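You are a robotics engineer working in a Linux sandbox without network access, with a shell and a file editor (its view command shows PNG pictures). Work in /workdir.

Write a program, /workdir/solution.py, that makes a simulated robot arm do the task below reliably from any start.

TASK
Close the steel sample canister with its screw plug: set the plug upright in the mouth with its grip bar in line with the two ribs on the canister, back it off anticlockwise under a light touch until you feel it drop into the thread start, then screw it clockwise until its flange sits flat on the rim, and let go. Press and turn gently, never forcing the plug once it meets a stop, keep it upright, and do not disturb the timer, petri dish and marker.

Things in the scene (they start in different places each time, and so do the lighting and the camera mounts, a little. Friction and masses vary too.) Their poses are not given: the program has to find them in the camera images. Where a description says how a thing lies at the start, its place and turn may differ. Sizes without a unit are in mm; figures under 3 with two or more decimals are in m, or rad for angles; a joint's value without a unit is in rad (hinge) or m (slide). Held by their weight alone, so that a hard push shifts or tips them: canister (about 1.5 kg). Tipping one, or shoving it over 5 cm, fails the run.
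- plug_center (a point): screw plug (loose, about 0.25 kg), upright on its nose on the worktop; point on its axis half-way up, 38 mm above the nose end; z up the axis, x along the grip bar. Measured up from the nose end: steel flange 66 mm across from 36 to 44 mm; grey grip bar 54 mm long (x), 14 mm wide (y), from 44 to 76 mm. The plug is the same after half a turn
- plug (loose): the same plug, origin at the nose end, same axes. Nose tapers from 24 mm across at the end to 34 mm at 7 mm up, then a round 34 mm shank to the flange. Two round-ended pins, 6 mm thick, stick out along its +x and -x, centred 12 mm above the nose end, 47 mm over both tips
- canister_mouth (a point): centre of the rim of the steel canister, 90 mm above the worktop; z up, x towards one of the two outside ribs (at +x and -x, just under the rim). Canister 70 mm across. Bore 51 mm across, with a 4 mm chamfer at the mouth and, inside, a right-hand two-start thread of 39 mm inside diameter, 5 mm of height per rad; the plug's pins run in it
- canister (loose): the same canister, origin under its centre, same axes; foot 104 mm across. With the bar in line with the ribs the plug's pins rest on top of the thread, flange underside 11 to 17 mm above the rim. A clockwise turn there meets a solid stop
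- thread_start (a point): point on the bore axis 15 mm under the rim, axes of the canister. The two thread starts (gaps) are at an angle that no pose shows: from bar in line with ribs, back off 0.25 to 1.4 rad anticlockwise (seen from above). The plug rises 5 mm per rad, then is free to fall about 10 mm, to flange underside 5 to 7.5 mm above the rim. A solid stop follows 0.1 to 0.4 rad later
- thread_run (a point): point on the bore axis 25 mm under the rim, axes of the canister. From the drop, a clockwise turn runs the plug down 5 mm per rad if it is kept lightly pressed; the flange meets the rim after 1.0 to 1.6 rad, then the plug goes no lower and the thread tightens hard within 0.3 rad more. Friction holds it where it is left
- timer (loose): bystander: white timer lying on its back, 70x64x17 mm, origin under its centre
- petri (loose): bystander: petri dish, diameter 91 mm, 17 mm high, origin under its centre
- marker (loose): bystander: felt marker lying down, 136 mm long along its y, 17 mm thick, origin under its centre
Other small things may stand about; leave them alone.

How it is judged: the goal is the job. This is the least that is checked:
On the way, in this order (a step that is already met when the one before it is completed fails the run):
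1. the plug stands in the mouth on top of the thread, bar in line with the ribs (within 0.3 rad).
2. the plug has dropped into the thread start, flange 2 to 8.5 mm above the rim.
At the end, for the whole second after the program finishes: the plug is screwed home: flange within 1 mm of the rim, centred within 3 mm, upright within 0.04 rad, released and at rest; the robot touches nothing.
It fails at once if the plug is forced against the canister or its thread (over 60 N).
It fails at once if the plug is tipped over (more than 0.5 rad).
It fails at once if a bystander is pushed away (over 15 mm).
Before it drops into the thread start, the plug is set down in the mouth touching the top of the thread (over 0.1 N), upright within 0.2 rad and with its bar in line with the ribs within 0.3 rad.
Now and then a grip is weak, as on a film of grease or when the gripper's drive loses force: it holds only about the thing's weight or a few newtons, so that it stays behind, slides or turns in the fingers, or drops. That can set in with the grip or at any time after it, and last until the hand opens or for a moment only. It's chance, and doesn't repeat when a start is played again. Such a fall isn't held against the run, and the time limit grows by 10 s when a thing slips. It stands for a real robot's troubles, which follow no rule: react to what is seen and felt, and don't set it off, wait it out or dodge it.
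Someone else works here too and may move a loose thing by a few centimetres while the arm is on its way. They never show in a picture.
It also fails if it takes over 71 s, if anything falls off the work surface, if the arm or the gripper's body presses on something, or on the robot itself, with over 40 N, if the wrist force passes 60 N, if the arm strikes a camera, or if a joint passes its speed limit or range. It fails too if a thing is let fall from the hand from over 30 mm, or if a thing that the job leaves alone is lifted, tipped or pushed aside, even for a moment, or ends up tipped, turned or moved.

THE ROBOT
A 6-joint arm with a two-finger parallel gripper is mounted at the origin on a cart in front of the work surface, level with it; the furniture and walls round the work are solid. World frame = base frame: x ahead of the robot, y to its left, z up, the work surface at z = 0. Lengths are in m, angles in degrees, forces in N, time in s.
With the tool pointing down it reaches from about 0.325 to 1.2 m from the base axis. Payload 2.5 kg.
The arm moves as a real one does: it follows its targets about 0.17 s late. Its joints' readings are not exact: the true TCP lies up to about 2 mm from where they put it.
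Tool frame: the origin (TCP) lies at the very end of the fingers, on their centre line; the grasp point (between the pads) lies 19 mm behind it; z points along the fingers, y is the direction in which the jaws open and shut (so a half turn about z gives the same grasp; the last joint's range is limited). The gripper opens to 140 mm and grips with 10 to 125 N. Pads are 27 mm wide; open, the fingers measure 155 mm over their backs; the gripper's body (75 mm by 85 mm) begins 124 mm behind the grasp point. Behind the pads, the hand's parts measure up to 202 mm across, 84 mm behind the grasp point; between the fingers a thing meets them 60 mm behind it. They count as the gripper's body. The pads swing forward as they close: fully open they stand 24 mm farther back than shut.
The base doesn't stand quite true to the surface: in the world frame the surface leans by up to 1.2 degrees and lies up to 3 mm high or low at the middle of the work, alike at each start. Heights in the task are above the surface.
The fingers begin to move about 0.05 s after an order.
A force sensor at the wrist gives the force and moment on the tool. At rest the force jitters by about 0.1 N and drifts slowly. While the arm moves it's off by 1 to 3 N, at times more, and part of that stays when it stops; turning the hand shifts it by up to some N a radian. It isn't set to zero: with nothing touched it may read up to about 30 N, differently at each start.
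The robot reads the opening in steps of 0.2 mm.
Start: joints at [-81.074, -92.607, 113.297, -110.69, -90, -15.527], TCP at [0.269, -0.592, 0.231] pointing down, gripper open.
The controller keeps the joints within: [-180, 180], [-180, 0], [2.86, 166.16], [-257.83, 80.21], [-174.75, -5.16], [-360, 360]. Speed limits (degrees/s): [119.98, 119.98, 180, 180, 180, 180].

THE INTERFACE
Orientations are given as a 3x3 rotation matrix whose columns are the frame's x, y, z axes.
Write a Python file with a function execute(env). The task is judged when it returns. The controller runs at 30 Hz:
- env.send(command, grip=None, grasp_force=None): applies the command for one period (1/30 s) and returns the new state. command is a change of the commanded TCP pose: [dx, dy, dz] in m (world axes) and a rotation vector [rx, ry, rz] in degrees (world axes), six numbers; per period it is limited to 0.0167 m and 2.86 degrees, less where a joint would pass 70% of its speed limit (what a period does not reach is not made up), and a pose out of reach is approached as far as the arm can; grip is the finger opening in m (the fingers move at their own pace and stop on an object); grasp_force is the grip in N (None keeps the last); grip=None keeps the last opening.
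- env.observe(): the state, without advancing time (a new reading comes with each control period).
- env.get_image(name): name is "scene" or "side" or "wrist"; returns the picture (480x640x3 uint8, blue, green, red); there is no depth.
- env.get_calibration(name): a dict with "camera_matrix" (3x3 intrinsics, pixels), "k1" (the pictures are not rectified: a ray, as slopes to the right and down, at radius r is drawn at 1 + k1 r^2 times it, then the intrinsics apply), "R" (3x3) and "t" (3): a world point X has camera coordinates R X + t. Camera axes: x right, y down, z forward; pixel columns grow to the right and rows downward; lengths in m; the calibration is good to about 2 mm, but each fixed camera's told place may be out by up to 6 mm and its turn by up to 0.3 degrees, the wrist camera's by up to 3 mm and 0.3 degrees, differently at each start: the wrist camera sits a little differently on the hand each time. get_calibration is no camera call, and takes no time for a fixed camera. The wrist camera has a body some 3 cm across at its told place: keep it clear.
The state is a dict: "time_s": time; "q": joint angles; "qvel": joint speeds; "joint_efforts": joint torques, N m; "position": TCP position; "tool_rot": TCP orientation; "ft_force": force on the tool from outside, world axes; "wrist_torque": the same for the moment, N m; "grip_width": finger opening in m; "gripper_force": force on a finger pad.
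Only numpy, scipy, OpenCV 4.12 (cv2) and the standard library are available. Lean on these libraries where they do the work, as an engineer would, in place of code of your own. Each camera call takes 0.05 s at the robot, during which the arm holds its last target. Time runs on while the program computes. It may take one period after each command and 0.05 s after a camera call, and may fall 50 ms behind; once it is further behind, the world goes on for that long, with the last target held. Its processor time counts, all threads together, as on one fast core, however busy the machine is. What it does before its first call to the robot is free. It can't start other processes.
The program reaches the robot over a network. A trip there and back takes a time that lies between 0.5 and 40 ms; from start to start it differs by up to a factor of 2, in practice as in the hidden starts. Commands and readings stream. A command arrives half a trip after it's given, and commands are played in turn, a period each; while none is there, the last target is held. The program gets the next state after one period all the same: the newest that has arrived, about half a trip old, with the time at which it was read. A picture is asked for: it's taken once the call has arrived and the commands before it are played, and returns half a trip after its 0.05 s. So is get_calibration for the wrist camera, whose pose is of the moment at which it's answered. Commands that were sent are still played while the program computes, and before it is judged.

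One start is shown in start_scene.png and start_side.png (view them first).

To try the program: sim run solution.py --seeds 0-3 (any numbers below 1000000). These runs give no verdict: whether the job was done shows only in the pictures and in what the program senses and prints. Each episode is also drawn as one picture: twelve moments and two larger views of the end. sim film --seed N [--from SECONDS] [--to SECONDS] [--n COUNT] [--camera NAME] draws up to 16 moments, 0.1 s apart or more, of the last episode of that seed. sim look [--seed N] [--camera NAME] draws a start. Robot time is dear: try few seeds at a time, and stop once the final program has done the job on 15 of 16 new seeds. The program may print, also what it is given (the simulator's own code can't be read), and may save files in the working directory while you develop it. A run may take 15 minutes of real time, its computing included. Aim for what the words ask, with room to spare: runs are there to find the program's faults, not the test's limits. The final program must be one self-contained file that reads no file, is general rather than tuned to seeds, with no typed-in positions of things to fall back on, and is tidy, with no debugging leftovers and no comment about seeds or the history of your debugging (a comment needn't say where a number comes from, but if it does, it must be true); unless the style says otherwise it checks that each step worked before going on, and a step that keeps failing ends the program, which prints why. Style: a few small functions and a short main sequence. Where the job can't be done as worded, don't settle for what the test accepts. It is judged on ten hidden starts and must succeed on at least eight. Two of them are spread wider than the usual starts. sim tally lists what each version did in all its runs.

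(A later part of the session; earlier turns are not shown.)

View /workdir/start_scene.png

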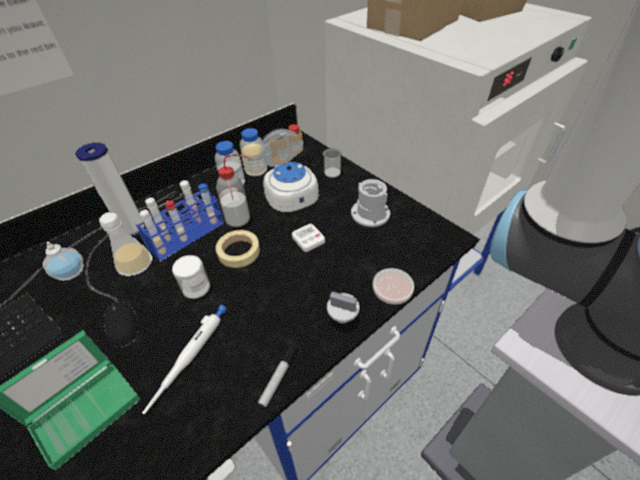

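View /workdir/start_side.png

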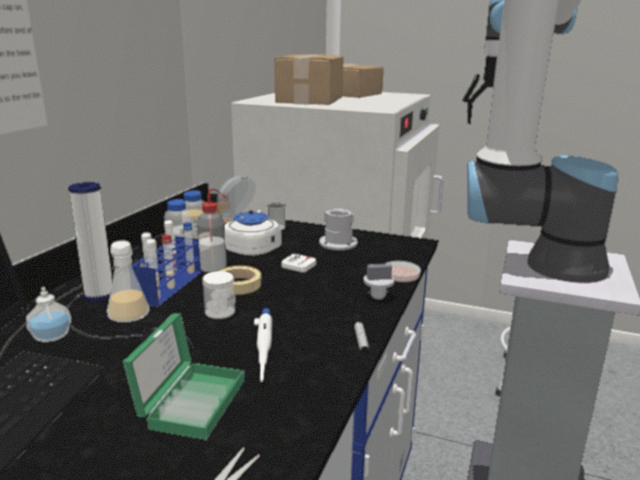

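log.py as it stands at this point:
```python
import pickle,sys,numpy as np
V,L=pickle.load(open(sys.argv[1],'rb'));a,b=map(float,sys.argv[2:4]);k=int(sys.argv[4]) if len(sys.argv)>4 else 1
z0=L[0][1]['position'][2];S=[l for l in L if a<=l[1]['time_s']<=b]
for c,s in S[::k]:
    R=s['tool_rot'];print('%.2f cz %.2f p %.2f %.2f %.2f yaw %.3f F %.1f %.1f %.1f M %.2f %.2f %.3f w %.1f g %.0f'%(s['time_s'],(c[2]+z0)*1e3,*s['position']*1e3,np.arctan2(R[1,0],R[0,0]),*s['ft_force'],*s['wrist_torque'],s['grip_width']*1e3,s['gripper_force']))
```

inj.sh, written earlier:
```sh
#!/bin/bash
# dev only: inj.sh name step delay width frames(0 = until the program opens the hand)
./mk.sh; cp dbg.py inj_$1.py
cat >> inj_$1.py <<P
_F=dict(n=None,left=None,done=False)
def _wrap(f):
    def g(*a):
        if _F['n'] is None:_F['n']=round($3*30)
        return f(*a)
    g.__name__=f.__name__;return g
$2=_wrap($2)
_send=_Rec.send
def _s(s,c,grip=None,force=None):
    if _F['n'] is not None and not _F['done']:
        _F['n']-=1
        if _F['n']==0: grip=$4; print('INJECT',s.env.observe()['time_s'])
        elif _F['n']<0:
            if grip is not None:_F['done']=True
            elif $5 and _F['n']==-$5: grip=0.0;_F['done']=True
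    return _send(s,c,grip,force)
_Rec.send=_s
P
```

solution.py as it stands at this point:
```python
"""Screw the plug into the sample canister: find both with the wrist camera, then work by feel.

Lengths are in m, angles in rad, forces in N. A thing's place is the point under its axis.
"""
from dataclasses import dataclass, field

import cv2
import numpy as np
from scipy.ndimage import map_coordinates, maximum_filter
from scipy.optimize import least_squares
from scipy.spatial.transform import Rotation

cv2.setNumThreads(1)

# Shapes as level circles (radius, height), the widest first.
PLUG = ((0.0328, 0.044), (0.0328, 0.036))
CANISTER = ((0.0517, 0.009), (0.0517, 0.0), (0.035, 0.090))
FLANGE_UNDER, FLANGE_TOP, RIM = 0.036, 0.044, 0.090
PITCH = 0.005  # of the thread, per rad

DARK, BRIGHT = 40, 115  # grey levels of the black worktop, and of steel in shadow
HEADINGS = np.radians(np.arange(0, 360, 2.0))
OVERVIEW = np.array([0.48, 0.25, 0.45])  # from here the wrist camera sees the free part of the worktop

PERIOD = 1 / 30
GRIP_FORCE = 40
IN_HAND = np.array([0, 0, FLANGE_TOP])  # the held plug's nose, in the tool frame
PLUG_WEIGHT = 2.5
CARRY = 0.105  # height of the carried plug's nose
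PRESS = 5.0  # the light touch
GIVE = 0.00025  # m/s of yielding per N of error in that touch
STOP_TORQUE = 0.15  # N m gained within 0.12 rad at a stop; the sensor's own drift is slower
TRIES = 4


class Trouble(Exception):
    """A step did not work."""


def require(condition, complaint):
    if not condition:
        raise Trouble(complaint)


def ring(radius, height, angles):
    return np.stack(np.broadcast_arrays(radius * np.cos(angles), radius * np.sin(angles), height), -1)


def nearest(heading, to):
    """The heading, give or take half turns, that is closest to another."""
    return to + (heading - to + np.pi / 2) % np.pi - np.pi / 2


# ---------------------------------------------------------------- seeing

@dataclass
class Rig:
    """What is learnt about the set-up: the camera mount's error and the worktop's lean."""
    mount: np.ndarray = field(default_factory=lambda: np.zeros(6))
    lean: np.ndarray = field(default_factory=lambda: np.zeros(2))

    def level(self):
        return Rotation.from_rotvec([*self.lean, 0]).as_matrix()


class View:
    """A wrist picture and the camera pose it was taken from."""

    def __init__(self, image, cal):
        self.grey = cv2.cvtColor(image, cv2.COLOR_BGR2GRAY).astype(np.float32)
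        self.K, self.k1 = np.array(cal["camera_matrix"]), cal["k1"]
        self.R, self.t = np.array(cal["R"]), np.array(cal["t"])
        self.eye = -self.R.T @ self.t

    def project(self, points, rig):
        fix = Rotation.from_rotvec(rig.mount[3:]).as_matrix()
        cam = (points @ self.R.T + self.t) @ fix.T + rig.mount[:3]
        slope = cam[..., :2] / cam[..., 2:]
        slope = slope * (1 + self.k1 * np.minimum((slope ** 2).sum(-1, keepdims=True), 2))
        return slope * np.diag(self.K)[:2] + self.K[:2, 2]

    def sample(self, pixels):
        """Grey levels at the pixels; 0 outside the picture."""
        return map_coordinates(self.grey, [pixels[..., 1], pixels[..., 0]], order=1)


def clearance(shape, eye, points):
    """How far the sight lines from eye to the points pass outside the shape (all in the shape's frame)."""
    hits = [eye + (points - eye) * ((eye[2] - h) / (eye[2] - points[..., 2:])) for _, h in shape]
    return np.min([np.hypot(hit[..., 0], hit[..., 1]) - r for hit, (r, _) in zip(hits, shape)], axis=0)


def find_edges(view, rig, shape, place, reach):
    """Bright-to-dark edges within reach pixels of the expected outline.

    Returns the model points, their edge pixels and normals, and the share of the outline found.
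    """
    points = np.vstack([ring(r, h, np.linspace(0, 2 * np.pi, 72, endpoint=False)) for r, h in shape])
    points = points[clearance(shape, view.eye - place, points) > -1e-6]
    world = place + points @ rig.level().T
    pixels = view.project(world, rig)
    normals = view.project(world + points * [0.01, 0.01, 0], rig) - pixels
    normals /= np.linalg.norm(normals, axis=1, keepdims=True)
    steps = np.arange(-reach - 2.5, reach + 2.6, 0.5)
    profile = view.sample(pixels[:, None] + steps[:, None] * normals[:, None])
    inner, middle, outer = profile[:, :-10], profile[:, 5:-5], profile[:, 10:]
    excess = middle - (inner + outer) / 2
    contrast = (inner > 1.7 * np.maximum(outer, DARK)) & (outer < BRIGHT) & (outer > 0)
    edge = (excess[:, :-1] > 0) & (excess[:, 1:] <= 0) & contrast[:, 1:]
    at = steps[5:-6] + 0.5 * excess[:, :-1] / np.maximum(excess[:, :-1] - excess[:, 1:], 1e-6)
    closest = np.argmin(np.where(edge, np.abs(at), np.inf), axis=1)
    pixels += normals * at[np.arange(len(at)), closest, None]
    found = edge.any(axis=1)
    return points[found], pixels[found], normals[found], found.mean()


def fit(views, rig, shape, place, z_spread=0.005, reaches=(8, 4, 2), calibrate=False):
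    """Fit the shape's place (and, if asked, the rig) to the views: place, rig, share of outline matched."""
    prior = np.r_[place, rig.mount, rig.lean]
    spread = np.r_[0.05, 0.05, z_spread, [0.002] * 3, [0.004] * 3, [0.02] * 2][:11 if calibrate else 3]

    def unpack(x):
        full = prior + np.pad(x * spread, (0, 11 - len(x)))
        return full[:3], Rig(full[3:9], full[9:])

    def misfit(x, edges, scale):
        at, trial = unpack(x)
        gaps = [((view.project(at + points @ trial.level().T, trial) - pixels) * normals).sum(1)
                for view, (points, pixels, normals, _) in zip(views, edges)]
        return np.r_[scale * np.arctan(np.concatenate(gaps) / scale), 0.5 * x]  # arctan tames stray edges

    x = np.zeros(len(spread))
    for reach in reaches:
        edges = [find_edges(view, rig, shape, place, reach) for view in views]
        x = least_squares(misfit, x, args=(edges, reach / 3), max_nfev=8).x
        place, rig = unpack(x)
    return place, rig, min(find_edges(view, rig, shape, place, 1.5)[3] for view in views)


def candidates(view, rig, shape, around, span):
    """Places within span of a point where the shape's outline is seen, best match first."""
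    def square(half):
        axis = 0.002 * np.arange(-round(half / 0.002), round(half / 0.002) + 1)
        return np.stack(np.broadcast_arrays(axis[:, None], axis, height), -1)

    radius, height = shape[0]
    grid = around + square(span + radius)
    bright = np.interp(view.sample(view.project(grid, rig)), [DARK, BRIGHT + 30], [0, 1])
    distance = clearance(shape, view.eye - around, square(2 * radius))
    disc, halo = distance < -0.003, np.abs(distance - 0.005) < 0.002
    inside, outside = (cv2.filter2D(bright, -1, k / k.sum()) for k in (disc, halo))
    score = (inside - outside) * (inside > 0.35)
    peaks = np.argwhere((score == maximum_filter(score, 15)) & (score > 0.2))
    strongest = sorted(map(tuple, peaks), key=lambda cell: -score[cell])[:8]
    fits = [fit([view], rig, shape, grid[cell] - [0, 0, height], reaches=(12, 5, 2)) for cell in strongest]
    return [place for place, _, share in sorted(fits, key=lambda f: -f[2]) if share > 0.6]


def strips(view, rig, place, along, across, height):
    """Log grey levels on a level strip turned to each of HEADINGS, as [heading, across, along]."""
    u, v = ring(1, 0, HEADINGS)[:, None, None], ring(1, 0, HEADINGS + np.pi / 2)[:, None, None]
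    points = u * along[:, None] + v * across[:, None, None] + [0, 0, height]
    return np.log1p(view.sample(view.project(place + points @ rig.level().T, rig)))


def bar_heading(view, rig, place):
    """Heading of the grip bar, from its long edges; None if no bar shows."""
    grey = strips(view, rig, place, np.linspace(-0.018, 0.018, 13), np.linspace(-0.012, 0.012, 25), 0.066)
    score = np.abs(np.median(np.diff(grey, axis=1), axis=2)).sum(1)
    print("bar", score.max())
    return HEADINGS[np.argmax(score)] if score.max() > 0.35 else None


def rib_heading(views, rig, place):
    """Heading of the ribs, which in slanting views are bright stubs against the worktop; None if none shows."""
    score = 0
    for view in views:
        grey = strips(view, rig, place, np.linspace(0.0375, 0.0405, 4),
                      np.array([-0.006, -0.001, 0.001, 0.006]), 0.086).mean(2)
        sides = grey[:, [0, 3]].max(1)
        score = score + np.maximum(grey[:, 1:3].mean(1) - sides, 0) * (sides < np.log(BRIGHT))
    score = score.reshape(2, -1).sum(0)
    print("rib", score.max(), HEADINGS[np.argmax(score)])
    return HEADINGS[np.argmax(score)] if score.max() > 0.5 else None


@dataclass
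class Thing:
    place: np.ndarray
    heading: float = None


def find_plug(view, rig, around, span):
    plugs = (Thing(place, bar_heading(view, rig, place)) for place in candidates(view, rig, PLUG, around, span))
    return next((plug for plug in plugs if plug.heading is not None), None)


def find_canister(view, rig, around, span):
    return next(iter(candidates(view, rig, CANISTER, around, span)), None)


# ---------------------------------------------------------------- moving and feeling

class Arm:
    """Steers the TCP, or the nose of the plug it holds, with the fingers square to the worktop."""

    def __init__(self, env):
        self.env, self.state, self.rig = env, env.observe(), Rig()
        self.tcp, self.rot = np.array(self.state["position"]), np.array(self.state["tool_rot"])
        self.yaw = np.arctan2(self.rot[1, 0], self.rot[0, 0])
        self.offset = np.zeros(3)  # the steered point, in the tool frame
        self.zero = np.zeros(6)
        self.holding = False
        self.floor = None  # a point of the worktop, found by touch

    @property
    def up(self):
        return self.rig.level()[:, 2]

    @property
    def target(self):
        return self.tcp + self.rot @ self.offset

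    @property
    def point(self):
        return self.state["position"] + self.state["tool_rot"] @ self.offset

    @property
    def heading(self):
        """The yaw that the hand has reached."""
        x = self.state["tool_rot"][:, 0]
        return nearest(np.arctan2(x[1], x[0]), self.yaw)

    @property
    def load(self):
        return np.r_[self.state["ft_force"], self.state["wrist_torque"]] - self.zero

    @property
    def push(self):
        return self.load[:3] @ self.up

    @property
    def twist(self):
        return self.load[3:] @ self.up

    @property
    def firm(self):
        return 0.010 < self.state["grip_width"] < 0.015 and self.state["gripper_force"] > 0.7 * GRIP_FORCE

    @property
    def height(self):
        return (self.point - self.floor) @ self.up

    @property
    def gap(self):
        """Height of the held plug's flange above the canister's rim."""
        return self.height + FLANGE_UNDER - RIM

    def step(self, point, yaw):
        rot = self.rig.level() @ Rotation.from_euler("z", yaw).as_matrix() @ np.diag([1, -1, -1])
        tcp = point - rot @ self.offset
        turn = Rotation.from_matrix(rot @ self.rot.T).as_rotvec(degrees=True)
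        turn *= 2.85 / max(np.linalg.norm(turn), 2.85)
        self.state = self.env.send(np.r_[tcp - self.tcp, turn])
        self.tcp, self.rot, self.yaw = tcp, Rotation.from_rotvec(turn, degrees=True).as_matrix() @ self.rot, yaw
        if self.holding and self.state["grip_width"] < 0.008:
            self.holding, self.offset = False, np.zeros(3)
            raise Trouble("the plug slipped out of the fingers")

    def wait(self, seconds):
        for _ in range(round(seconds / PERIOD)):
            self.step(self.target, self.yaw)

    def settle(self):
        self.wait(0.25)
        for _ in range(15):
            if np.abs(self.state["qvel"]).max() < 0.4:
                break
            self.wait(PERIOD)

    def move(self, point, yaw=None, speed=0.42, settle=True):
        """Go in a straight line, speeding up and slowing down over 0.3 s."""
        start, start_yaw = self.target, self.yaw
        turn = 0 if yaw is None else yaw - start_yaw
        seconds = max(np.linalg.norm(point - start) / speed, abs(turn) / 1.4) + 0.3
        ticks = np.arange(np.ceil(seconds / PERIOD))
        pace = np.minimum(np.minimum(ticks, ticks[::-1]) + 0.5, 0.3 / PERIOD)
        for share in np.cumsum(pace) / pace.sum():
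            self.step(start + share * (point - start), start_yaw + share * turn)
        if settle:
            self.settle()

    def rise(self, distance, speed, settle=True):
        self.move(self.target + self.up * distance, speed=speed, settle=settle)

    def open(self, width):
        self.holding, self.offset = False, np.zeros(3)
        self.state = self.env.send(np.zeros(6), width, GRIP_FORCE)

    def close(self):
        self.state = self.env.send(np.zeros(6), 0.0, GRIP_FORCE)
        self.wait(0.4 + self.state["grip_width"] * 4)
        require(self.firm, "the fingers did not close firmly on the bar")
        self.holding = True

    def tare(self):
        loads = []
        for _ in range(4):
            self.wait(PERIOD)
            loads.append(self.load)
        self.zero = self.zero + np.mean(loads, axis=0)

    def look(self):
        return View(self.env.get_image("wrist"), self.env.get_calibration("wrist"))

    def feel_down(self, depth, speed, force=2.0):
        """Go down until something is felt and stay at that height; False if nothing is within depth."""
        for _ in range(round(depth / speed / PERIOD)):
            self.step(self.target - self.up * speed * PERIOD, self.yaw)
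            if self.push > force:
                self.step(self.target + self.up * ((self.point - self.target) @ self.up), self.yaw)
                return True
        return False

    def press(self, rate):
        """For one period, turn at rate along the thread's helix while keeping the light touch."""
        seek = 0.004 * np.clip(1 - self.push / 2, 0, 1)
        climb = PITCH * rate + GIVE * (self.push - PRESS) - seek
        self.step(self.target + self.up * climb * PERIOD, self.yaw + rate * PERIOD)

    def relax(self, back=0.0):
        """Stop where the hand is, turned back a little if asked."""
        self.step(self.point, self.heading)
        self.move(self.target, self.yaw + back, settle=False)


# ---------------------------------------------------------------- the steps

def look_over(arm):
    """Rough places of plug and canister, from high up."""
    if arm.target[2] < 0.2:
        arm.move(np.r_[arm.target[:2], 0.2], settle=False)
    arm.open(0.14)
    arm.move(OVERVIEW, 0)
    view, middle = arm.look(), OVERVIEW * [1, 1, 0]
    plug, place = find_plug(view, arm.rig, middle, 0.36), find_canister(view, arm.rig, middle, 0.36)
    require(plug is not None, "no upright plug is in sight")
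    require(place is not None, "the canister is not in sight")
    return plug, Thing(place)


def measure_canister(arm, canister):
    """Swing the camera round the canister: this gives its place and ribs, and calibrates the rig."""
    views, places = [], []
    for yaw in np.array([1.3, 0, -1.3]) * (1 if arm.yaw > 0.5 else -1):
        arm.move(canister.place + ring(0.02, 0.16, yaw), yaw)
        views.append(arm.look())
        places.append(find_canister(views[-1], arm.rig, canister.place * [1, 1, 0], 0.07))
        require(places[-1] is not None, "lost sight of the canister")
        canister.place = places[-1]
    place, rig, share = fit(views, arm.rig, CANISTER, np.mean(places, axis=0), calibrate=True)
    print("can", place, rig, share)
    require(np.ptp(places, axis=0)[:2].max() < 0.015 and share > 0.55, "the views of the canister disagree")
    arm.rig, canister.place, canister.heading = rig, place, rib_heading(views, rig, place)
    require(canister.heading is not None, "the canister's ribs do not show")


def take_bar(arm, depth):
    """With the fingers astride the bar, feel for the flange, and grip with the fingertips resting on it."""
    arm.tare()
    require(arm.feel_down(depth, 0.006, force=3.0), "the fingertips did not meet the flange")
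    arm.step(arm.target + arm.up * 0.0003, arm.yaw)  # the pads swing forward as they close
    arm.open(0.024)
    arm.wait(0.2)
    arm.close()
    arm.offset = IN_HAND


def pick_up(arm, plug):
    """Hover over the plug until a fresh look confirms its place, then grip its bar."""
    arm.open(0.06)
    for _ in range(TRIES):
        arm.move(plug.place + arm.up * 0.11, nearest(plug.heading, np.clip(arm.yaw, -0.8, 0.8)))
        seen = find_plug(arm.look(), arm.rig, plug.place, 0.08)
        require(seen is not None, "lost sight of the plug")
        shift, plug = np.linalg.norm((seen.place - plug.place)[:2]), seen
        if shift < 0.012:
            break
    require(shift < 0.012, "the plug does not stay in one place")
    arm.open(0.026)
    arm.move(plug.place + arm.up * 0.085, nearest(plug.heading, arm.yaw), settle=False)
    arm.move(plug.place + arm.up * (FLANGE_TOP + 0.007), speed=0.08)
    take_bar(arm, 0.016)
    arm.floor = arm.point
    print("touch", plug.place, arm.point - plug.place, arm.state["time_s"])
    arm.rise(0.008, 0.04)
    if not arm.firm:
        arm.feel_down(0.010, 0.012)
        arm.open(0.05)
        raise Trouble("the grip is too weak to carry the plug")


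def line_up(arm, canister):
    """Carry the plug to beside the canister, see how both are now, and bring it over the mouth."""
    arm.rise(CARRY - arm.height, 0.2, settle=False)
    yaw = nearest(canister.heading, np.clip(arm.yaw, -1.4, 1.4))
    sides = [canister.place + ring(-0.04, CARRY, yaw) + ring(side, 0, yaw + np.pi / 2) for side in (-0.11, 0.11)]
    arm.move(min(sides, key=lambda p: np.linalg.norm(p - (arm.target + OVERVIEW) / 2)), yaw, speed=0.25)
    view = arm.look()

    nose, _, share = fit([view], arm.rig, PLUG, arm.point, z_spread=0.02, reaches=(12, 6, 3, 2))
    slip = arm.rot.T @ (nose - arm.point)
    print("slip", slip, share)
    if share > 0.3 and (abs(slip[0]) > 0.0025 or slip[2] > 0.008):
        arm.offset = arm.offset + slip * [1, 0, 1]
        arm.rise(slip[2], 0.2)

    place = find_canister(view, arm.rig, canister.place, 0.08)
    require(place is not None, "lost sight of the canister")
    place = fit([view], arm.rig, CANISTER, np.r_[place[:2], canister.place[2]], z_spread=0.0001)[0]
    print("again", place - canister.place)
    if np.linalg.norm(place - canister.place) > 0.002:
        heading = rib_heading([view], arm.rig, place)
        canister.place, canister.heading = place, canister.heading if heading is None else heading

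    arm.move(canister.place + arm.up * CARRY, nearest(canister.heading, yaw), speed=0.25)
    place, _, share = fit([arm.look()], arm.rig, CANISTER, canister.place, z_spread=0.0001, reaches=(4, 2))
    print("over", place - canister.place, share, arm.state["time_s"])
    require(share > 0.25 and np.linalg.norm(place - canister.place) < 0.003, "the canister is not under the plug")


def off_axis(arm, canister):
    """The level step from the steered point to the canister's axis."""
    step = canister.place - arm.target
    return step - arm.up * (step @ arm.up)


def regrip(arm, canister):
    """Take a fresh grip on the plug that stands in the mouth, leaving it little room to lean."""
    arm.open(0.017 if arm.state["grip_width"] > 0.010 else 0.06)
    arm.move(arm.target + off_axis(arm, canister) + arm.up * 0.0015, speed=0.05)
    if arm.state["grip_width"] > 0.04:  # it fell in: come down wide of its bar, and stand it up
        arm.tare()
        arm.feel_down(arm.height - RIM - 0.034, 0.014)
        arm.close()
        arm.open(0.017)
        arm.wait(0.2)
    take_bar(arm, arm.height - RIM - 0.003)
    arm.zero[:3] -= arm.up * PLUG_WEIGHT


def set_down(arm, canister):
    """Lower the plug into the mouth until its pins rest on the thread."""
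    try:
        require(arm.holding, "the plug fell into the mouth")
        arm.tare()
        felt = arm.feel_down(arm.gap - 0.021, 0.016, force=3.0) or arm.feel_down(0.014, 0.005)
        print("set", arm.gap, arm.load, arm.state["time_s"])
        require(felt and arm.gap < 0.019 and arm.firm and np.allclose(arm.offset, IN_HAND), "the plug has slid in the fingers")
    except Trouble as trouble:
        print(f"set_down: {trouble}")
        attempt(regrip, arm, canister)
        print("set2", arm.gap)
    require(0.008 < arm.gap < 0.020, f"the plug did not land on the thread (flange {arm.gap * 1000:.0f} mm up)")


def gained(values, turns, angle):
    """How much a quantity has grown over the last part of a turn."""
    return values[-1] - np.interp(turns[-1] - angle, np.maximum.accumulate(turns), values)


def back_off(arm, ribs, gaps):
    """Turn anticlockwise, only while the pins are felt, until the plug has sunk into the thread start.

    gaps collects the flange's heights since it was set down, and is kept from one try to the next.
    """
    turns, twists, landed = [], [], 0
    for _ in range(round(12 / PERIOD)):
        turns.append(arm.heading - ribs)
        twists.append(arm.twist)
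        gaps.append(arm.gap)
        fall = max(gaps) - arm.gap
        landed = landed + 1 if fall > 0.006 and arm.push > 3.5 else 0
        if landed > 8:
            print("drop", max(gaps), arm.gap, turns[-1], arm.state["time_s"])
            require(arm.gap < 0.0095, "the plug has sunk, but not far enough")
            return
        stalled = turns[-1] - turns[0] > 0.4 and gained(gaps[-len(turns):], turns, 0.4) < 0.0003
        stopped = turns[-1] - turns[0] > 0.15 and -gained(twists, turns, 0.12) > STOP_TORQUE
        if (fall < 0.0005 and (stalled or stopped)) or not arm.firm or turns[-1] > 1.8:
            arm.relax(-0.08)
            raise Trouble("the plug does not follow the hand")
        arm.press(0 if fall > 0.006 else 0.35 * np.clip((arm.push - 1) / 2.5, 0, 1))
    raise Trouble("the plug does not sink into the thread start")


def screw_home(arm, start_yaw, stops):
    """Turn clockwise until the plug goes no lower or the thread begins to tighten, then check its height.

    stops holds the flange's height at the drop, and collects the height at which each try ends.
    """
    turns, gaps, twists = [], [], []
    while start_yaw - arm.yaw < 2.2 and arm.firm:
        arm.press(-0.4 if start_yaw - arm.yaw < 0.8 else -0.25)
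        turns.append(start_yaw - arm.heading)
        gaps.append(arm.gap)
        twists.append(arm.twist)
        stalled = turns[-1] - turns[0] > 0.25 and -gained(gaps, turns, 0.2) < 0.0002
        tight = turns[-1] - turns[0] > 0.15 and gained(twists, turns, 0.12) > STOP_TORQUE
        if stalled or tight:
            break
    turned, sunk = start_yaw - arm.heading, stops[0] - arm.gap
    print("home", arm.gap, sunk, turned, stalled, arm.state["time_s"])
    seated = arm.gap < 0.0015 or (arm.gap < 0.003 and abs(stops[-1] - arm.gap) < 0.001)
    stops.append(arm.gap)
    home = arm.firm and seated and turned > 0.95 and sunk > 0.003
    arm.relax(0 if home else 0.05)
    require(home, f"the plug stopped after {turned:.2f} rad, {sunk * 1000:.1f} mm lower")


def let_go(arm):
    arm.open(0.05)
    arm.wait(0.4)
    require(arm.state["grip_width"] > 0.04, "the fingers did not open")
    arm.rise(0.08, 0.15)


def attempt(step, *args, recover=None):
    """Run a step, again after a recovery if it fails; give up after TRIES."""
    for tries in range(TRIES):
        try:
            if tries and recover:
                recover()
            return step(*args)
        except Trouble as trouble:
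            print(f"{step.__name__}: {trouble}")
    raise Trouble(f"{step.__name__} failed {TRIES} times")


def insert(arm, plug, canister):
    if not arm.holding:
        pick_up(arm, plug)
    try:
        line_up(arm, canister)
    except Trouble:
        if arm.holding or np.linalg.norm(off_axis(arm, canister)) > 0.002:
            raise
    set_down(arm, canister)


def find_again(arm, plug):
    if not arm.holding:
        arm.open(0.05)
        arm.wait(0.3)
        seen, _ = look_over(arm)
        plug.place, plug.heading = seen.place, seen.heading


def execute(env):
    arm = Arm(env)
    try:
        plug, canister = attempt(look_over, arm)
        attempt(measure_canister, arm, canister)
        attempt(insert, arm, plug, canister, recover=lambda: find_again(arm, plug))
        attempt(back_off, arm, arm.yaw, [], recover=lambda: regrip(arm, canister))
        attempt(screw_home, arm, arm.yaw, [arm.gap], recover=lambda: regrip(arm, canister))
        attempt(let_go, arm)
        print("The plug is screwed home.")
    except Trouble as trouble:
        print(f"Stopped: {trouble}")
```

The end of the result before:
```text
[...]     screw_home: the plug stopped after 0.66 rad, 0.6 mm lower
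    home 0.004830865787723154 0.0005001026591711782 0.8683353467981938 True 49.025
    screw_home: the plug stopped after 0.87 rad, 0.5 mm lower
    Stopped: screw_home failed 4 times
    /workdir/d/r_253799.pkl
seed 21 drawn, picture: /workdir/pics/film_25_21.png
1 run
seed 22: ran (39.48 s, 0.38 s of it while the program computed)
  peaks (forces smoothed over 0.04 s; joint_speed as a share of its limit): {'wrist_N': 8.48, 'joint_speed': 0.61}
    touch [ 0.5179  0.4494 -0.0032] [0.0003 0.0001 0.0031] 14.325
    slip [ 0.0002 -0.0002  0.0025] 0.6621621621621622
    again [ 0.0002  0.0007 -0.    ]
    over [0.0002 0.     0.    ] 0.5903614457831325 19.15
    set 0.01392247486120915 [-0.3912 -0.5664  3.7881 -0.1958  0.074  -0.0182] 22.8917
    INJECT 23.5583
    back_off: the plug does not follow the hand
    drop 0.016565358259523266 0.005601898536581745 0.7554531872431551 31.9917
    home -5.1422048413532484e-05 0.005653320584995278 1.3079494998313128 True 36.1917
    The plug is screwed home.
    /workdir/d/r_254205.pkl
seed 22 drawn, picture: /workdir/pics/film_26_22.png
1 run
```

```bash
cd /workdir; python3 log.py d/r_253799.pkl 19.7 43 6;  sim film --seed 21 --from 19.7 --to 42 --n 12 --camera wrist
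```

```text
19.73 cz 142.17 p 534.23 10.97 144.69 yaw 2.758 F -4.9 4.1 -3.0 M -0.08 -0.12 -0.069 w 12.6 g 39
19.93 cz 138.97 p 534.39 10.96 142.06 yaw 2.758 F -4.9 4.0 -0.6 M -0.07 -0.13 -0.090 w 18.1 g 0
20.12 cz 141.86 p 534.22 11.01 140.27 yaw 2.758 F -5.2 4.1 -0.8 M -0.08 -0.12 -0.072 w 16.9 g 0
20.32 cz 143.06 p 534.37 10.94 141.90 yaw 2.758 F -5.1 4.0 -0.6 M -0.08 -0.12 -0.073 w 16.9 g 0
20.52 cz 143.09 p 534.43 10.93 142.91 yaw 2.758 F -5.0 3.9 -0.7 M -0.08 -0.12 -0.080 w 16.9 g 0
20.73 cz 143.09 p 534.41 10.92 143.08 yaw 2.758 F -5.3 4.0 -0.7 M -0.08 -0.12 -0.079 w 16.9 g 0
20.93 cz 142.09 p 534.43 10.91 142.99 yaw 2.758 F -5.1 3.8 -0.7 M -0.07 -0.12 -0.081 w 16.9 g 0
21.12 cz 140.89 p 534.41 10.94 142.06 yaw 2.758 F -4.9 4.1 -0.6 M -0.09 -0.12 -0.065 w 16.9 g 0
21.32 cz 139.69 p 534.38 10.96 140.87 yaw 2.758 F -5.1 4.1 -0.6 M -0.10 -0.12 -0.079 w 16.9 g 0
21.52 cz 138.49 p 534.38 10.96 139.69 yaw 2.758 F -5.5 4.0 -0.5 M -0.08 -0.13 -0.078 w 16.9 g 0
21.73 cz 137.29 p 534.35 10.96 138.46 yaw 2.758 F -5.3 4.3 -0.4 M -0.08 -0.12 -0.087 w 16.9 g 0
21.93 cz 136.09 p 534.32 11.01 137.26 yaw 2.758 F -5.2 3.9 -0.5 M -0.08 -0.11 -0.075 w 16.9 g 0
22.12 cz 134.89 p 534.31 11.01 136.07 yaw 2.758 F -5.2 3.7 -0.4 M -0.09 -0.12 -0.076 w 16.9 g 0
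22.32 cz 133.69 p 534.30 11.02 134.87 yaw 2.758 F -5.2 3.9 -0.8 M -0.07 -0.12 -0.084 w 16.9 g 0
22.52 cz 132.49 p 534.36 10.99 133.76 yaw 2.758 F -5.2 3.7 2.2 M -0.12 -0.06 -0.073 w 16.9 g 1
22.73 cz 133.96 p 534.66 10.90 133.60 yaw 2.758 F -3.9 7.0 3.1 M 0.66 -0.41 -0.102 w 19.2 g 2
22.93 cz 133.96 p 534.48 11.02 134.05 yaw 2.758 F -4.9 4.3 0.1 M 0.06 -0.21 -0.079 w 24.0 g 0
23.12 cz 133.96 p 534.28 11.02 133.97 yaw 2.758 F -5.2 4.1 -0.6 M -0.08 -0.13 -0.072 w 0.0 g 0
23.32 cz 133.96 p 534.24 11.05 133.93 yaw 2.758 F -5.2 4.1 -0.4 M -0.09 -0.11 -0.076 w 0.0 g 0
23.52 cz 134.23 p 534.29 11.03 133.97 yaw 2.758 F -5.2 4.0 -0.7 M -0.08 -0.13 -0.076 w 9.8 g 0
23.73 cz 135.43 p 534.29 11.01 134.43 yaw 2.758 F -5.2 4.2 -0.5 M -0.08 -0.13 -0.077 w 58.6 g 0
23.93 cz 135.46 p 534.30 11.02 135.30 yaw 2.758 F -5.1 4.0 -0.5 M -0.08 -0.12 -0.072 w 60.0 g 0
24.12 cz 135.46 p 534.31 11.00 135.46 yaw 2.758 F -5.3 4.0 -0.6 M -0.08 -0.12 -0.074 w 60.0 g 0
24.32 cz 133.13 p 534.35 10.99 135.25 yaw 2.758 F -5.3 4.4 -0.4 M -0.09 -0.13 -0.077 w 60.0 g 0
24.52 cz 130.33 p 534.25 11.05 133.01 yaw 2.758 F -5.3 4.2 -0.7 M -0.08 -0.12 -0.079 w 60.0 g 0
24.73 cz 127.53 p 534.24 11.05 130.29 yaw 2.758 F -5.2 3.9 -0.6 M -0.09 -0.12 -0.075 w 60.0 g 0
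24.93 cz 124.73 p 534.18 11.10 127.46 yaw 2.758 F -5.4 4.3 0.8 M -0.15 -0.12 -0.075 w 60.0 g 0
25.12 cz 127.10 p 534.98 10.23 126.90 yaw 2.757 F -5.1 -9.8 14.3 M -4.74 -0.06 0.040 w 50.4 g 8
25.32 cz 127.10 p 536.07 10.50 128.83 yaw 2.758 F -4.6 4.5 21.3 M -0.15 -0.04 -0.143 w 7.6 g 33
25.52 cz 127.10 p 536.00 10.47 128.91 yaw 2.758 F -2.9 3.5 18.3 M -0.37 -0.70 -0.165 w 7.1 g 32
25.73 cz 127.13 p 535.96 10.52 128.88 yaw 2.758 F -2.9 3.5 18.2 M -0.36 -0.70 -0.149 w 7.1 g 32
25.93 cz 128.33 p 534.21 11.10 127.37 yaw 2.758 F -5.3 4.1 -0.7 M -0.09 -0.12 -0.075 w 50.4 g 0
26.12 cz 128.60 p 534.20 11.07 128.25 yaw 2.758 F -5.1 4.0 -0.3 M -0.08 -0.12 -0.077 w 60.0 g 0
26.32 cz 128.60 p 534.21 11.09 128.59 yaw 2.758 F -5.2 4.1 -0.6 M -0.09 -0.14 -0.078 w 60.0 g 0
26.52 cz 127.20 p 534.19 11.09 128.59 yaw 2.758 F -5.2 4.0 -0.5 M -0.08 -0.12 -0.077 w 60.0 g 0
26.73 cz 124.40 p 534.20 11.07 127.04 yaw 2.758 F -5.6 4.1 -0.7 M -0.08 -0.12 -0.083 w 60.0 g 0
26.93 cz 121.60 p 534.13 11.14 124.33 yaw 2.758 F -5.5 4.1 -0.4 M -0.09 -0.13 -0.071 w 60.0 g 0
27.12 cz 119.27 p 534.10 11.16 121.56 yaw 2.758 F -5.3 4.0 -0.4 M -0.09 -0.12 -0.084 w 60.0 g 0
27.32 cz 119.27 p 534.16 11.12 119.65 yaw 2.758 F -1.0 -2.4 5.3 M -2.05 -1.54 -0.340 w 25.6 g 18
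27.52 cz 119.27 p 534.32 11.14 119.51 yaw 2.758 F -3.2 3.5 -0.1 M -0.13 -0.77 -0.151 w 12.1 g 38
27.73 cz 119.27 p 534.36 11.10 119.49 yaw 2.758 F -3.1 3.5 0.0 M -0.12 -0.77 -0.141 w 12.1 g 38
27.93 cz 119.27 p 534.09 11.19 119.30 yaw 2.758 F -5.5 3.9 -0.6 M -0.08 -0.10 -0.089 w 16.9 g 0
28.12 cz 119.27 p 534.03 11.19 119.25 yaw 2.758 F -5.3 3.8 -0.5 M -0.10 -0.09 -0.085 w 16.9 g 0
28.32 cz 118.07 p 534.05 11.16 119.07 yaw 2.758 F -5.2 3.9 -0.5 M -0.10 -0.10 -0.080 w 16.9 g 0
28.52 cz 116.87 p 534.04 11.19 118.03 yaw 2.758 F -5.4 3.9 -0.7 M -0.11 -0.11 -0.076 w 16.9 g 0
28.73 cz 115.67 p 534.03 11.20 116.85 yaw 2.758 F -5.2 3.7 -0.4 M -0.11 -0.10 -0.070 w 16.9 g 0
28.93 cz 114.47 p 534.02 11.20 115.68 yaw 2.758 F -5.3 3.7 -0.4 M -0.12 -0.10 -0.070 w 16.9 g 0
29.12 cz 113.27 p 534.01 11.22 114.48 yaw 2.758 F -5.3 4.1 -0.3 M -0.11 -0.11 -0.073 w 16.9 g 0
29.32 cz 112.07 p 533.97 11.24 113.25 yaw 2.758 F -5.2 3.8 -0.2 M -0.12 -0.11 -0.075 w 16.9 g 0
29.52 cz 110.87 p 533.99 11.27 112.10 yaw 2.758 F -5.1 4.0 0.2 M -0.08 -0.12 -0.079 w 16.9 g 0
29.73 cz 109.67 p 534.07 11.24 110.97 yaw 2.758 F -4.8 4.2 1.1 M 0.01 -0.14 -0.099 w 16.9 g 1
29.93 cz 110.07 p 534.21 11.22 109.93 yaw 2.758 F -4.6 4.7 2.8 M 0.22 -0.30 -0.108 w 16.9 g 2
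30.12 cz 110.37 p 533.99 11.28 109.99 yaw 2.758 F -5.3 4.0 -0.7 M -0.08 -0.11 -0.073 w 24.0 g 0
30.32 cz 110.37 p 533.97 11.33 110.35 yaw 2.758 F -0.2 9.7 3.2 M 2.24 -1.89 -0.380 w 14.7 g 25
30.52 cz 110.37 p 534.16 11.34 110.51 yaw 2.758 F -3.1 4.8 -0.8 M 0.36 -0.84 -0.156 w 12.8 g 37
30.73 cz 110.37 p 534.11 11.35 110.47 yaw 2.758 F -3.0 4.8 -0.9 M 0.37 -0.83 -0.167 w 12.8 g 37
30.93 cz 110.39 p 534.12 11.34 110.47 yaw 2.764 F -2.9 5.1 -1.1 M 0.48 -0.87 -0.223 w 12.8 g 38
31.12 cz 110.40 p 534.01 11.41 110.41 yaw 2.791 F -3.8 5.4 -0.5 M 0.53 -0.52 -0.223 w 12.8 g 38
31.32 cz 110.44 p 534.01 11.35 110.45 yaw 2.823 F -4.2 5.2 -0.7 M 0.52 -0.43 -0.213 w 12.8 g 38
31.52 cz 110.44 p 533.98 11.40 110.44 yaw 2.857 F -4.2 5.3 -1.3 M 0.53 -0.39 -0.204 w 12.8 g 38
31.73 cz 110.56 p 534.02 11.42 110.50 yaw 2.891 F -4.2 5.6 0.0 M 0.63 -0.39 -0.201 w 12.8 g 38
31.93 cz 110.66 p 533.91 11.42 110.51 yaw 2.939 F -4.5 5.5 -1.2 M 0.54 -0.36 -0.196 w 12.8 g 38
32.12 cz 110.41 p 533.90 11.45 110.55 yaw 2.979 F -4.4 5.8 -1.3 M 0.53 -0.28 -0.169 w 12.8 g 38
32.33 cz 110.48 p 534.00 11.39 110.48 yaw 3.001 F -5.0 5.6 -0.0 M 0.63 -0.23 -0.181 w 12.8 g 38
32.52 cz 110.63 p 533.96 11.41 110.50 yaw 3.044 F -4.5 5.4 -0.9 M 0.59 -0.27 -0.162 w 12.8 g 38
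32.73 cz 110.45 p 533.91 11.40 110.56 yaw 3.090 F -4.5 5.4 -0.7 M 0.55 -0.23 -0.139 w 12.8 g 38
32.92 cz 110.57 p 533.96 11.43 110.50 yaw 3.118 F -4.6 5.5 -0.3 M 0.62 -0.19 -0.151 w 12.8 g 38
33.12 cz 110.65 p 533.89 11.44 110.51 yaw -3.120 F -4.6 5.8 -1.0 M 0.55 -0.20 -0.127 w 12.8 g 38
33.33 cz 110.51 p 533.85 11.48 110.52 yaw -3.109 F -5.5 4.8 0.3 M 0.20 0.21 0.083 w 12.6 g 37
33.52 cz 110.51 p 533.83 11.53 110.47 yaw 3.125 F -5.5 3.7 0.6 M 0.05 -0.05 0.076 w 12.4 g 38
33.73 cz 111.25 p 533.87 11.43 110.55 yaw 3.090 F -4.9 3.8 -0.6 M -0.07 -0.11 0.010 w 16.9 g 0
33.92 cz 112.00 p 533.89 11.32 111.33 yaw 3.084 F -5.1 4.0 -0.5 M -0.09 -0.12 -0.006 w 16.9 g 0
34.12 cz 112.00 p 533.95 11.27 111.93 yaw 3.084 F -5.1 4.2 -0.6 M -0.10 -0.12 0.008 w 16.9 g 0
34.33 cz 111.80 p 533.97 11.26 112.01 yaw 3.084 F -5.2 4.1 -0.6 M -0.10 -0.12 0.011 w 16.9 g 0
34.52 cz 110.60 p 533.94 11.28 111.64 yaw 3.084 F -5.2 4.0 -0.7 M -0.08 -0.12 0.002 w 16.9 g 0
34.73 cz 109.40 p 533.96 11.28 110.60 yaw 3.084 F -4.9 4.0 -0.5 M -0.09 -0.11 0.006 w 16.9 g 0
34.92 cz 108.20 p 533.92 11.28 109.40 yaw 3.084 F -5.2 4.1 -0.6 M -0.08 -0.12 0.005 w 16.9 g 0
35.12 cz 107.00 p 533.90 11.30 108.20 yaw 3.084 F -5.2 3.9 -0.7 M -0.08 -0.12 0.002 w 16.9 g 0
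35.33 cz 105.80 p 533.88 11.30 106.99 yaw 3.084 F -5.1 4.0 -0.4 M -0.09 -0.11 0.008 w 16.9 g 0
35.52 cz 104.60 p 533.86 11.33 105.78 yaw 3.084 F -4.9 4.1 -0.3 M -0.08 -0.12 0.003 w 16.9 g 0
35.73 cz 103.40 p 533.83 11.35 104.57 yaw 3.084 F -5.1 4.1 -0.5 M -0.09 -0.11 -0.004 w 16.9 g 0
35.92 cz 102.20 p 533.82 11.37 103.38 yaw 3.084 F -5.1 3.8 -0.5 M -0.09 -0.11 0.003 w 16.9 g 0
36.12 cz 101.00 p 533.78 11.40 102.16 yaw 3.084 F -5.2 3.7 -0.5 M -0.09 -0.11 -0.001 w 16.9 g 0
36.33 cz 99.80 p 533.78 11.40 100.98 yaw 3.084 F -5.0 4.2 -0.7 M -0.09 -0.11 0.004 w 16.9 g 0
36.52 cz 98.60 p 533.78 11.42 99.79 yaw 3.084 F -5.0 4.0 -0.3 M -0.10 -0.11 -0.004 w 16.9 g 0
36.73 cz 97.41 p 533.75 11.43 98.59 yaw 3.084 F -4.0 6.7 -1.7 M 0.83 -0.50 -0.020 w 16.9 g 1
36.92 cz 98.37 p 533.99 11.54 97.72 yaw 3.084 F -6.4 8.0 7.1 M 1.44 0.55 -0.005 w 16.9 g 4
37.12 cz 98.37 p 533.76 11.41 98.19 yaw 3.084 F -5.0 4.0 -0.3 M -0.09 -0.11 0.011 w 24.0 g 0
37.33 cz 98.37 p 533.93 11.46 98.52 yaw 3.084 F -5.0 5.8 2.0 M 0.66 -0.06 -0.023 w 12.4 g 40
37.52 cz 98.37 p 533.92 11.49 98.54 yaw 3.084 F -4.8 5.6 2.0 M 0.60 -0.13 -0.015 w 12.4 g 40
37.73 cz 98.37 p 533.94 11.47 98.55 yaw 3.084 F -4.8 5.6 1.9 M 0.60 -0.13 -0.012 w 12.4 g 40
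37.92 cz 98.37 p 533.92 11.49 98.53 yaw 3.084 F -4.7 5.6 2.0 M 0.59 -0.13 -0.015 w 12.4 g 40
38.12 cz 97.99 p 533.91 11.48 98.48 yaw 3.068 F -6.6 5.4 3.9 M 0.52 0.49 0.084 w 12.4 g 40
38.33 cz 97.74 p 534.07 11.19 98.39 yaw 3.001 F -5.2 2.1 5.3 M -0.78 0.18 0.172 w 12.4 g 40
38.52 cz 97.55 p 534.31 11.07 98.33 yaw 2.922 F -5.5 2.1 7.0 M -0.89 0.21 0.152 w 12.4 g 41
38.73 cz 97.45 p 534.42 11.05 98.24 yaw 2.842 F -6.2 1.5 8.7 M -0.94 0.24 0.142 w 12.4 g 41
38.92 cz 98.24 p 534.52 10.92 98.30 yaw 2.795 F -6.2 2.5 3.6 M -0.65 0.09 -0.133 w 12.4 g 40
39.12 cz 98.24 p 534.68 11.02 98.43 yaw 2.843 F -4.7 5.7 1.6 M 0.48 -0.31 -0.209 w 12.4 g 40
39.33 cz 98.64 p 534.50 11.03 98.27 yaw 2.873 F -5.2 3.9 -0.8 M -0.08 -0.11 -0.059 w 16.9 g 0
39.52 cz 99.73 p 534.18 11.20 98.76 yaw 2.878 F -5.1 3.9 -0.9 M -0.06 -0.13 -0.055 w 16.9 g 0
39.73 cz 99.76 p 533.88 11.36 99.62 yaw 2.879 F -5.1 4.0 -0.6 M -0.08 -0.13 -0.052 w 16.9 g 0
39.92 cz 99.76 p 533.78 11.40 99.76 yaw 2.879 F -5.2 4.0 -0.6 M -0.08 -0.11 -0.043 w 16.9 g 0
40.12 cz 98.76 p 533.80 11.41 99.68 yaw 2.879 F -5.2 3.9 -0.4 M -0.09 -0.11 -0.042 w 16.9 g 0
40.33 cz 97.56 p 533.76 11.40 98.72 yaw 2.879 F -5.1 3.8 -0.6 M -0.08 -0.11 -0.047 w 16.9 g 0
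40.52 cz 96.36 p 533.83 11.44 97.60 yaw 2.879 F -5.5 5.0 2.6 M 0.34 0.05 -0.054 w 16.9 g 2
40.73 cz 97.90 p 533.86 11.42 97.50 yaw 2.879 F -5.1 3.9 -0.4 M -0.08 -0.12 -0.042 w 23.6 g 0
40.92 cz 97.90 p 533.75 11.42 97.86 yaw 2.879 F -5.1 4.0 -0.5 M -0.09 -0.12 -0.047 w 21.8 g 0
41.12 cz 97.90 p 533.88 11.50 98.06 yaw 2.879 F -5.4 5.7 2.5 M 0.56 0.02 -0.114 w 12.4 g 41
41.33 cz 97.90 p 533.90 11.50 98.06 yaw 2.879 F -5.4 5.5 2.6 M 0.56 0.00 -0.099 w 12.4 g 41
41.52 cz 97.59 p 533.90 11.46 98.05 yaw 2.871 F -5.9 4.7 3.6 M 0.33 0.34 0.017 w 12.4 g 41
41.73 cz 97.35 p 534.04 11.22 97.96 yaw 2.809 F -6.7 3.0 5.3 M -0.66 0.37 0.112 w 12.4 g 41
41.92 cz 97.15 p 534.25 11.10 97.89 yaw 2.730 F -6.4 2.1 7.7 M -0.80 0.31 0.111 w 12.4 g 41
42.12 cz 97.06 p 534.42 11.03 97.88 yaw 2.651 F -6.3 1.8 8.2 M -0.84 0.36 0.100 w 12.4 g 42
42.33 cz 97.86 p 534.51 10.95 97.88 yaw 2.584 F -6.4 2.7 6.1 M -0.61 0.38 0.011 w 12.4 g 41
42.52 cz 97.86 p 534.62 10.98 98.01 yaw 2.630 F -5.0 5.3 1.8 M 0.36 -0.28 -0.265 w 12.4 g 41
42.73 cz 98.08 p 534.51 11.00 97.89 yaw 2.666 F -5.3 3.5 -0.5 M -0.12 -0.11 -0.103 w 16.7 g 0
42.92 cz 99.27 p 534.25 11.12 98.24 yaw 2.673 F -5.3 4.2 -0.4 M -0.08 -0.13 -0.113 w 16.9 g 0
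picture: /workdir/pics/part_2_21.png
```

View /workdir/pics/part_2_21.png

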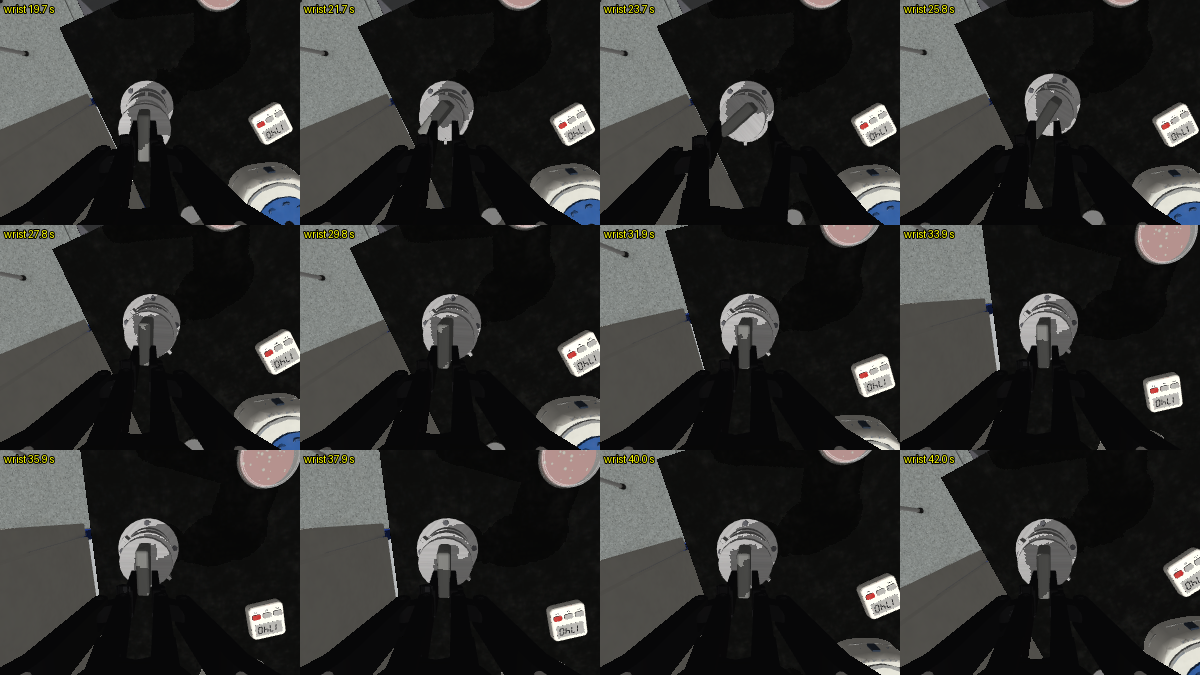

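```bash
cd /workdir; python3 - <<'E'
s=open('solution.py').read()
def rep(a,b):
    global s
    assert a in s,a
    s=s.replace(a,b)
def cut(a,b,new):
    global s
    i=s.index(a);j=s.index(b,i);s=s[:i]+new+s[j:]
cut("def line_up","def gained",'''def refit_canister(arm, view, place):
    """The canister's place on the worktop from part of its outline, and the share of the outline matched."""
    place, _, share = fit([view], arm.rig, CANISTER, place, z_spread=0.0001, reaches=(6, 3, 2))
    return place, share


def off_axis(arm, canister):
    """The level step from the steered point to the canister's axis."""
    step = canister.place - arm.target
    return step - arm.up * (step @ arm.up)


def line_up(arm, canister):
    """Carry the plug to beside the canister, see how both are now, and bring it over the mouth."""
    arm.rise(CARRY - arm.height, 0.2, settle=False)
    yaw = nearest(canister.heading, np.clip(arm.yaw, -1.4, 1.4))
    sides = [canister.place + ring(-0.04, CARRY, yaw) + ring(side, 0, yaw + np.pi / 2) for side in (-0.11, 0.11)]
    arm.move(min(sides, key=lambda p: np.linalg.norm(p - (arm.target + OVERVIEW) / 2)), yaw, speed=0.25)
    view = arm.look()

    nose, _, share = fit([view], arm.rig, PLUG, arm.point, z_spread=0.02, reaches=(12, 6, 3, 2))
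    slip = arm.rot.T @ (nose - arm.point)
    print("slip", slip, share)
    if share > 0.3 and (abs(slip[0]) > 0.0025 or slip[2] > 0.008):
        arm.offset = arm.offset + slip * [1, 0, 1]
        arm.rise(slip[2], 0.2)

    place = find_canister(view, arm.rig, canister.place, 0.08)
    require(place is not None, "lost sight of the canister")
    place, _ = refit_canister(arm, view, np.r_[place[:2], canister.place[2]])
    heading = rib_heading([view], arm.rig, place)
    print("again", place - canister.place, heading, canister.heading)
    if np.linalg.norm(place - canister.place) > 0.002:
        canister.place = place
    if heading is not None and abs(nearest(heading, yaw) - yaw) > 0.1:
        canister.heading = heading

    arm.move(canister.place + arm.up * CARRY, nearest(canister.heading, yaw), speed=0.25)
    place, share = refit_canister(arm, arm.look(), canister.place)
    print("over", place - canister.place, share, arm.state["time_s"])
    require(share > 0.25 and np.linalg.norm(place - canister.place) < 0.003, "the canister is not under the plug")


def regrip(arm, canister):
    """Take a fresh grip on the plug that stands in the mouth, leaving it little room to lean."""
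    arm.open(0.017)
    arm.rise(0.0015, 0.05)
    place, share = refit_canister(arm, arm.look(), canister.place)
    print("regrip", place - canister.place, share)
    if share > 0.25 and np.linalg.norm(place - canister.place) > 0.001:
        canister.place = place
        arm.move(arm.target + off_axis(arm, canister), speed=0.02)
    take_bar(arm, arm.height - RIM - 0.003)
    arm.zero[:3] -= arm.up * PLUG_WEIGHT


def fish_out(arm, canister):
    """Take hold of a plug that fell into the mouth, where it may have turned and may lean."""
    arm.open(0.07)
    arm.rise(0.16 - arm.height, 0.2, settle=False)
    arm.move(canister.place + arm.up * 0.16)
    heading = bar_heading(arm.look(), arm.rig, canister.place + arm.up * 0.068, width=0.04)
    require(heading is not None, "no plug shows in the mouth")
    arm.move(arm.target, nearest(heading, arm.yaw))
    arm.tare()
    arm.feel_down(arm.height - RIM - 0.036, 0.02)
    arm.close()
    regrip(arm, canister)
    require(arm.gap > 0.009, "the plug fell into the thread before it was set down")


def set_down(arm, canister):
    """Lower the plug into the mouth until its pins rest on the thread."""
    arm.tare()
    felt = arm.feel_down(arm.gap - 0.020, 0.016, force=4.5) or arm.feel_down(0.013, 0.005)
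    print("set", arm.gap, arm.load, arm.state["time_s"])
    require(felt, "the plug met no thread")
    if arm.gap > 0.019 or not arm.firm or not np.allclose(arm.offset, IN_HAND):
        print("set_down: the plug has slid in the fingers")
        attempt(regrip, arm, canister)
        print("set2", arm.gap)
    require(0.008 < arm.gap < 0.019, f"the plug did not land on the thread (flange {arm.gap * 1000:.0f} mm up)")


''')
rep("def bar_heading(view, rig, place):","def bar_heading(view, rig, place, width=0.024):")
rep("np.linspace(-0.012, 0.012, 25)","np.arange(-width / 2, width / 2 + 1e-6, 0.001)")
cut("def insert","def execute",'''def insert(arm, plug, canister):
    if not arm.holding:
        pick_up(arm, plug)
    line_up(arm, canister)
    set_down(arm, canister)


def find_again(arm, plug, canister):
    """If the plug is not in the hand, find it in the mouth or on the worktop."""
    if arm.holding:
        return
    if np.linalg.norm(off_axis(arm, canister)) < 0.03:
        try:
            return fish_out(arm, canister)
        except Trouble as trouble:
            print(f"fish_out: {trouble}")
    arm.open(0.05)
    arm.wait(0.3)
    seen, _ = look_over(arm)
    plug.place, plug.heading = seen.place, seen.heading


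''')
rep("find_again(arm, plug))","find_again(arm, plug, canister))")
open('solution.py','w').write(s)
E
./inj.sh b set_down 0.4 0.018 6; ./inj.sh e set_down 1.2 0.018 6;./inj.sh f back_off 1.6 0.016 0
i=21; for n in b e f; do sim run inj_$n.py --seeds $i-$i | grep -v -e '^    rib'  -e '^    can' -e printed; i=$((i+3)); done
```

```text
seed 21: ran (53.91 s, 0.66 s of it while the program computed)
  peaks (forces smoothed over 0.04 s; joint_speed as a share of its limit): {'wrist_N': 10.4, 'joint_speed': 0.5}
    bar 1.1363511
    bar 1.5046344
    touch [ 0.5321  0.3846 -0.0022] [0.0004 0.0002 0.0015] 14.4167
    slip [-0.0007 -0.0004  0.0008] 0.6486486486486487
    again [ 0.0007 -0.0001 -0.0001] 2.7576202181510405 2.7576202181510405
    over [ 0.0001 -0.     -0.    ] 0.5679012345679012 19.3833
    INJECT 19.8667
    insert: the plug slipped out of the fingers
    bar 1.2701659
    regrip [ 0. -0. -0.] 0.6463414634146342
    slip [0.     0.     0.0018] 0.6486486486486487
    again [ 0.0007  0.0001 -0.0001] 2.7576202181510405 2.7576202181510405
    over [-0.     -0.0001 -0.    ] 0.5679012345679012 33.3917
    set 0.013908496685674926 [ 0.6133 -0.9276  3.1557 -0.3171 -0.2299 -0.0152] 37.1333
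    drop 0.01713432143391727 0.006127710908851433 0.9243359895341206 44.1667
    home 0.002658708628684864 0.0034690022801665693 0.8636171598778284 True 46.6
    screw_home: the plug stopped after 0.86 rad, 3.5 mm lower
    regrip [-0.0001 -0.0001 -0.    ] 0.7317073170731707
    home 0.0014530487142099674 0.004674662194641466 1.0644698271747939 True 50.575
    The plug is screwed home.
    /workdir/d/r_255661.pkl
seed 21 drawn, picture: /workdir/pics/film_27_21.png
1 run
seed 24: ran (44.18 s, 0.42 s of it while the program computed)
  peaks (forces smoothed over 0.04 s; joint_speed as a share of its limit): {'wrist_N': 11.42, 'joint_speed': 0.5}; upsets: ['plug was moved 35 mm at 9.6 s']
    bar 1.8850069
    bar 2.0603652
    bar 1.3726325
    touch [ 0.5171  0.4083 -0.004 ] [0.0004 0.0001 0.0036] 14.9
    slip [ 0.0004 -0.0001  0.0017] 0.6081081081081081
    again [ 0.      0.0009 -0.0001] 0.0 0.0
    over [-0.0001  0.     -0.    ] 0.5595238095238095 19.575
    INJECT 20.8667
    set 0.034328348673583614 [-0.1114  0.1384  5.4874  0.0138  0.0679 -0.0447] 21.1333
    set_down: the plug has slid in the fingers
    regrip [-0.      0.0005 -0.    ] 0.6547619047619048
    set2 0.013816930192582288
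    drop 0.017792290925000315 0.006862544708592502 0.932085013252971 34.1583
    home 0.0030007908852935916 0.0038617538232989107 0.9141793164116087 True 36.7917
    screw_home: the plug stopped after 0.91 rad, 3.9 mm lower
    regrip [-0.0002  0.0004 -0.    ] 0.735632183908046
    home 0.0014948285991553956 0.005367716109437107 1.1150915504240988 True 40.8417
    The plug is screwed home.
    /workdir/d/r_256182.pkl
seed 24 drawn, picture: /workdir/pics/film_28_24.png
1 run
seed 27: ran (44.46 s, 0.7 s of it while the program computed)
  peaks (forces smoothed over 0.04 s; joint_speed as a share of its limit): {'wrist_N': 10.2, 'joint_speed': 0.64}; upsets: ['plug was moved 32 mm at 9.6 s']
    bar 1.3913116
    bar 1.0555921
    bar 0.92662907
    touch [ 0.3989  0.3937 -0.0011] [0.0002 0.     0.0025] 15.55
    slip [-0.0002  0.      0.0051] 0.44594594594594594
    again [ 0.      0.0009 -0.0001] 2.9670597283903604 2.9670597283903604
    over [ 0.     -0.0001  0.    ] 0.5833333333333334 20.2583
    set 0.01487193322079064 [-0.6505 -0.41    4.0962 -0.1463  0.1979 -0.0146] 23.7167
    INJECT 25.2833
    back_off: the plug does not follow the hand
    regrip [-0.0002 -0.     -0.    ] 0.6
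    drop 0.017717977717450817 0.006506535419947154 1.2697444736007182 34.3417
    home 0.003325217978974962 0.0031813174409721923 0.8550728520651836 True 36.7417
    screw_home: the plug stopped after 0.86 rad, 3.2 mm lower
    regrip [-0.     -0.0003 -0.    ] 0.7142857142857143
    home 0.0012489073159758085 0.005257628103971346 1.1059318168368355 True 41.0917
    The plug is screwed home.
    /workdir/d/r_256670.pkl
seed 27 drawn, picture: /workdir/pics/film_29_27.png
1 run
```

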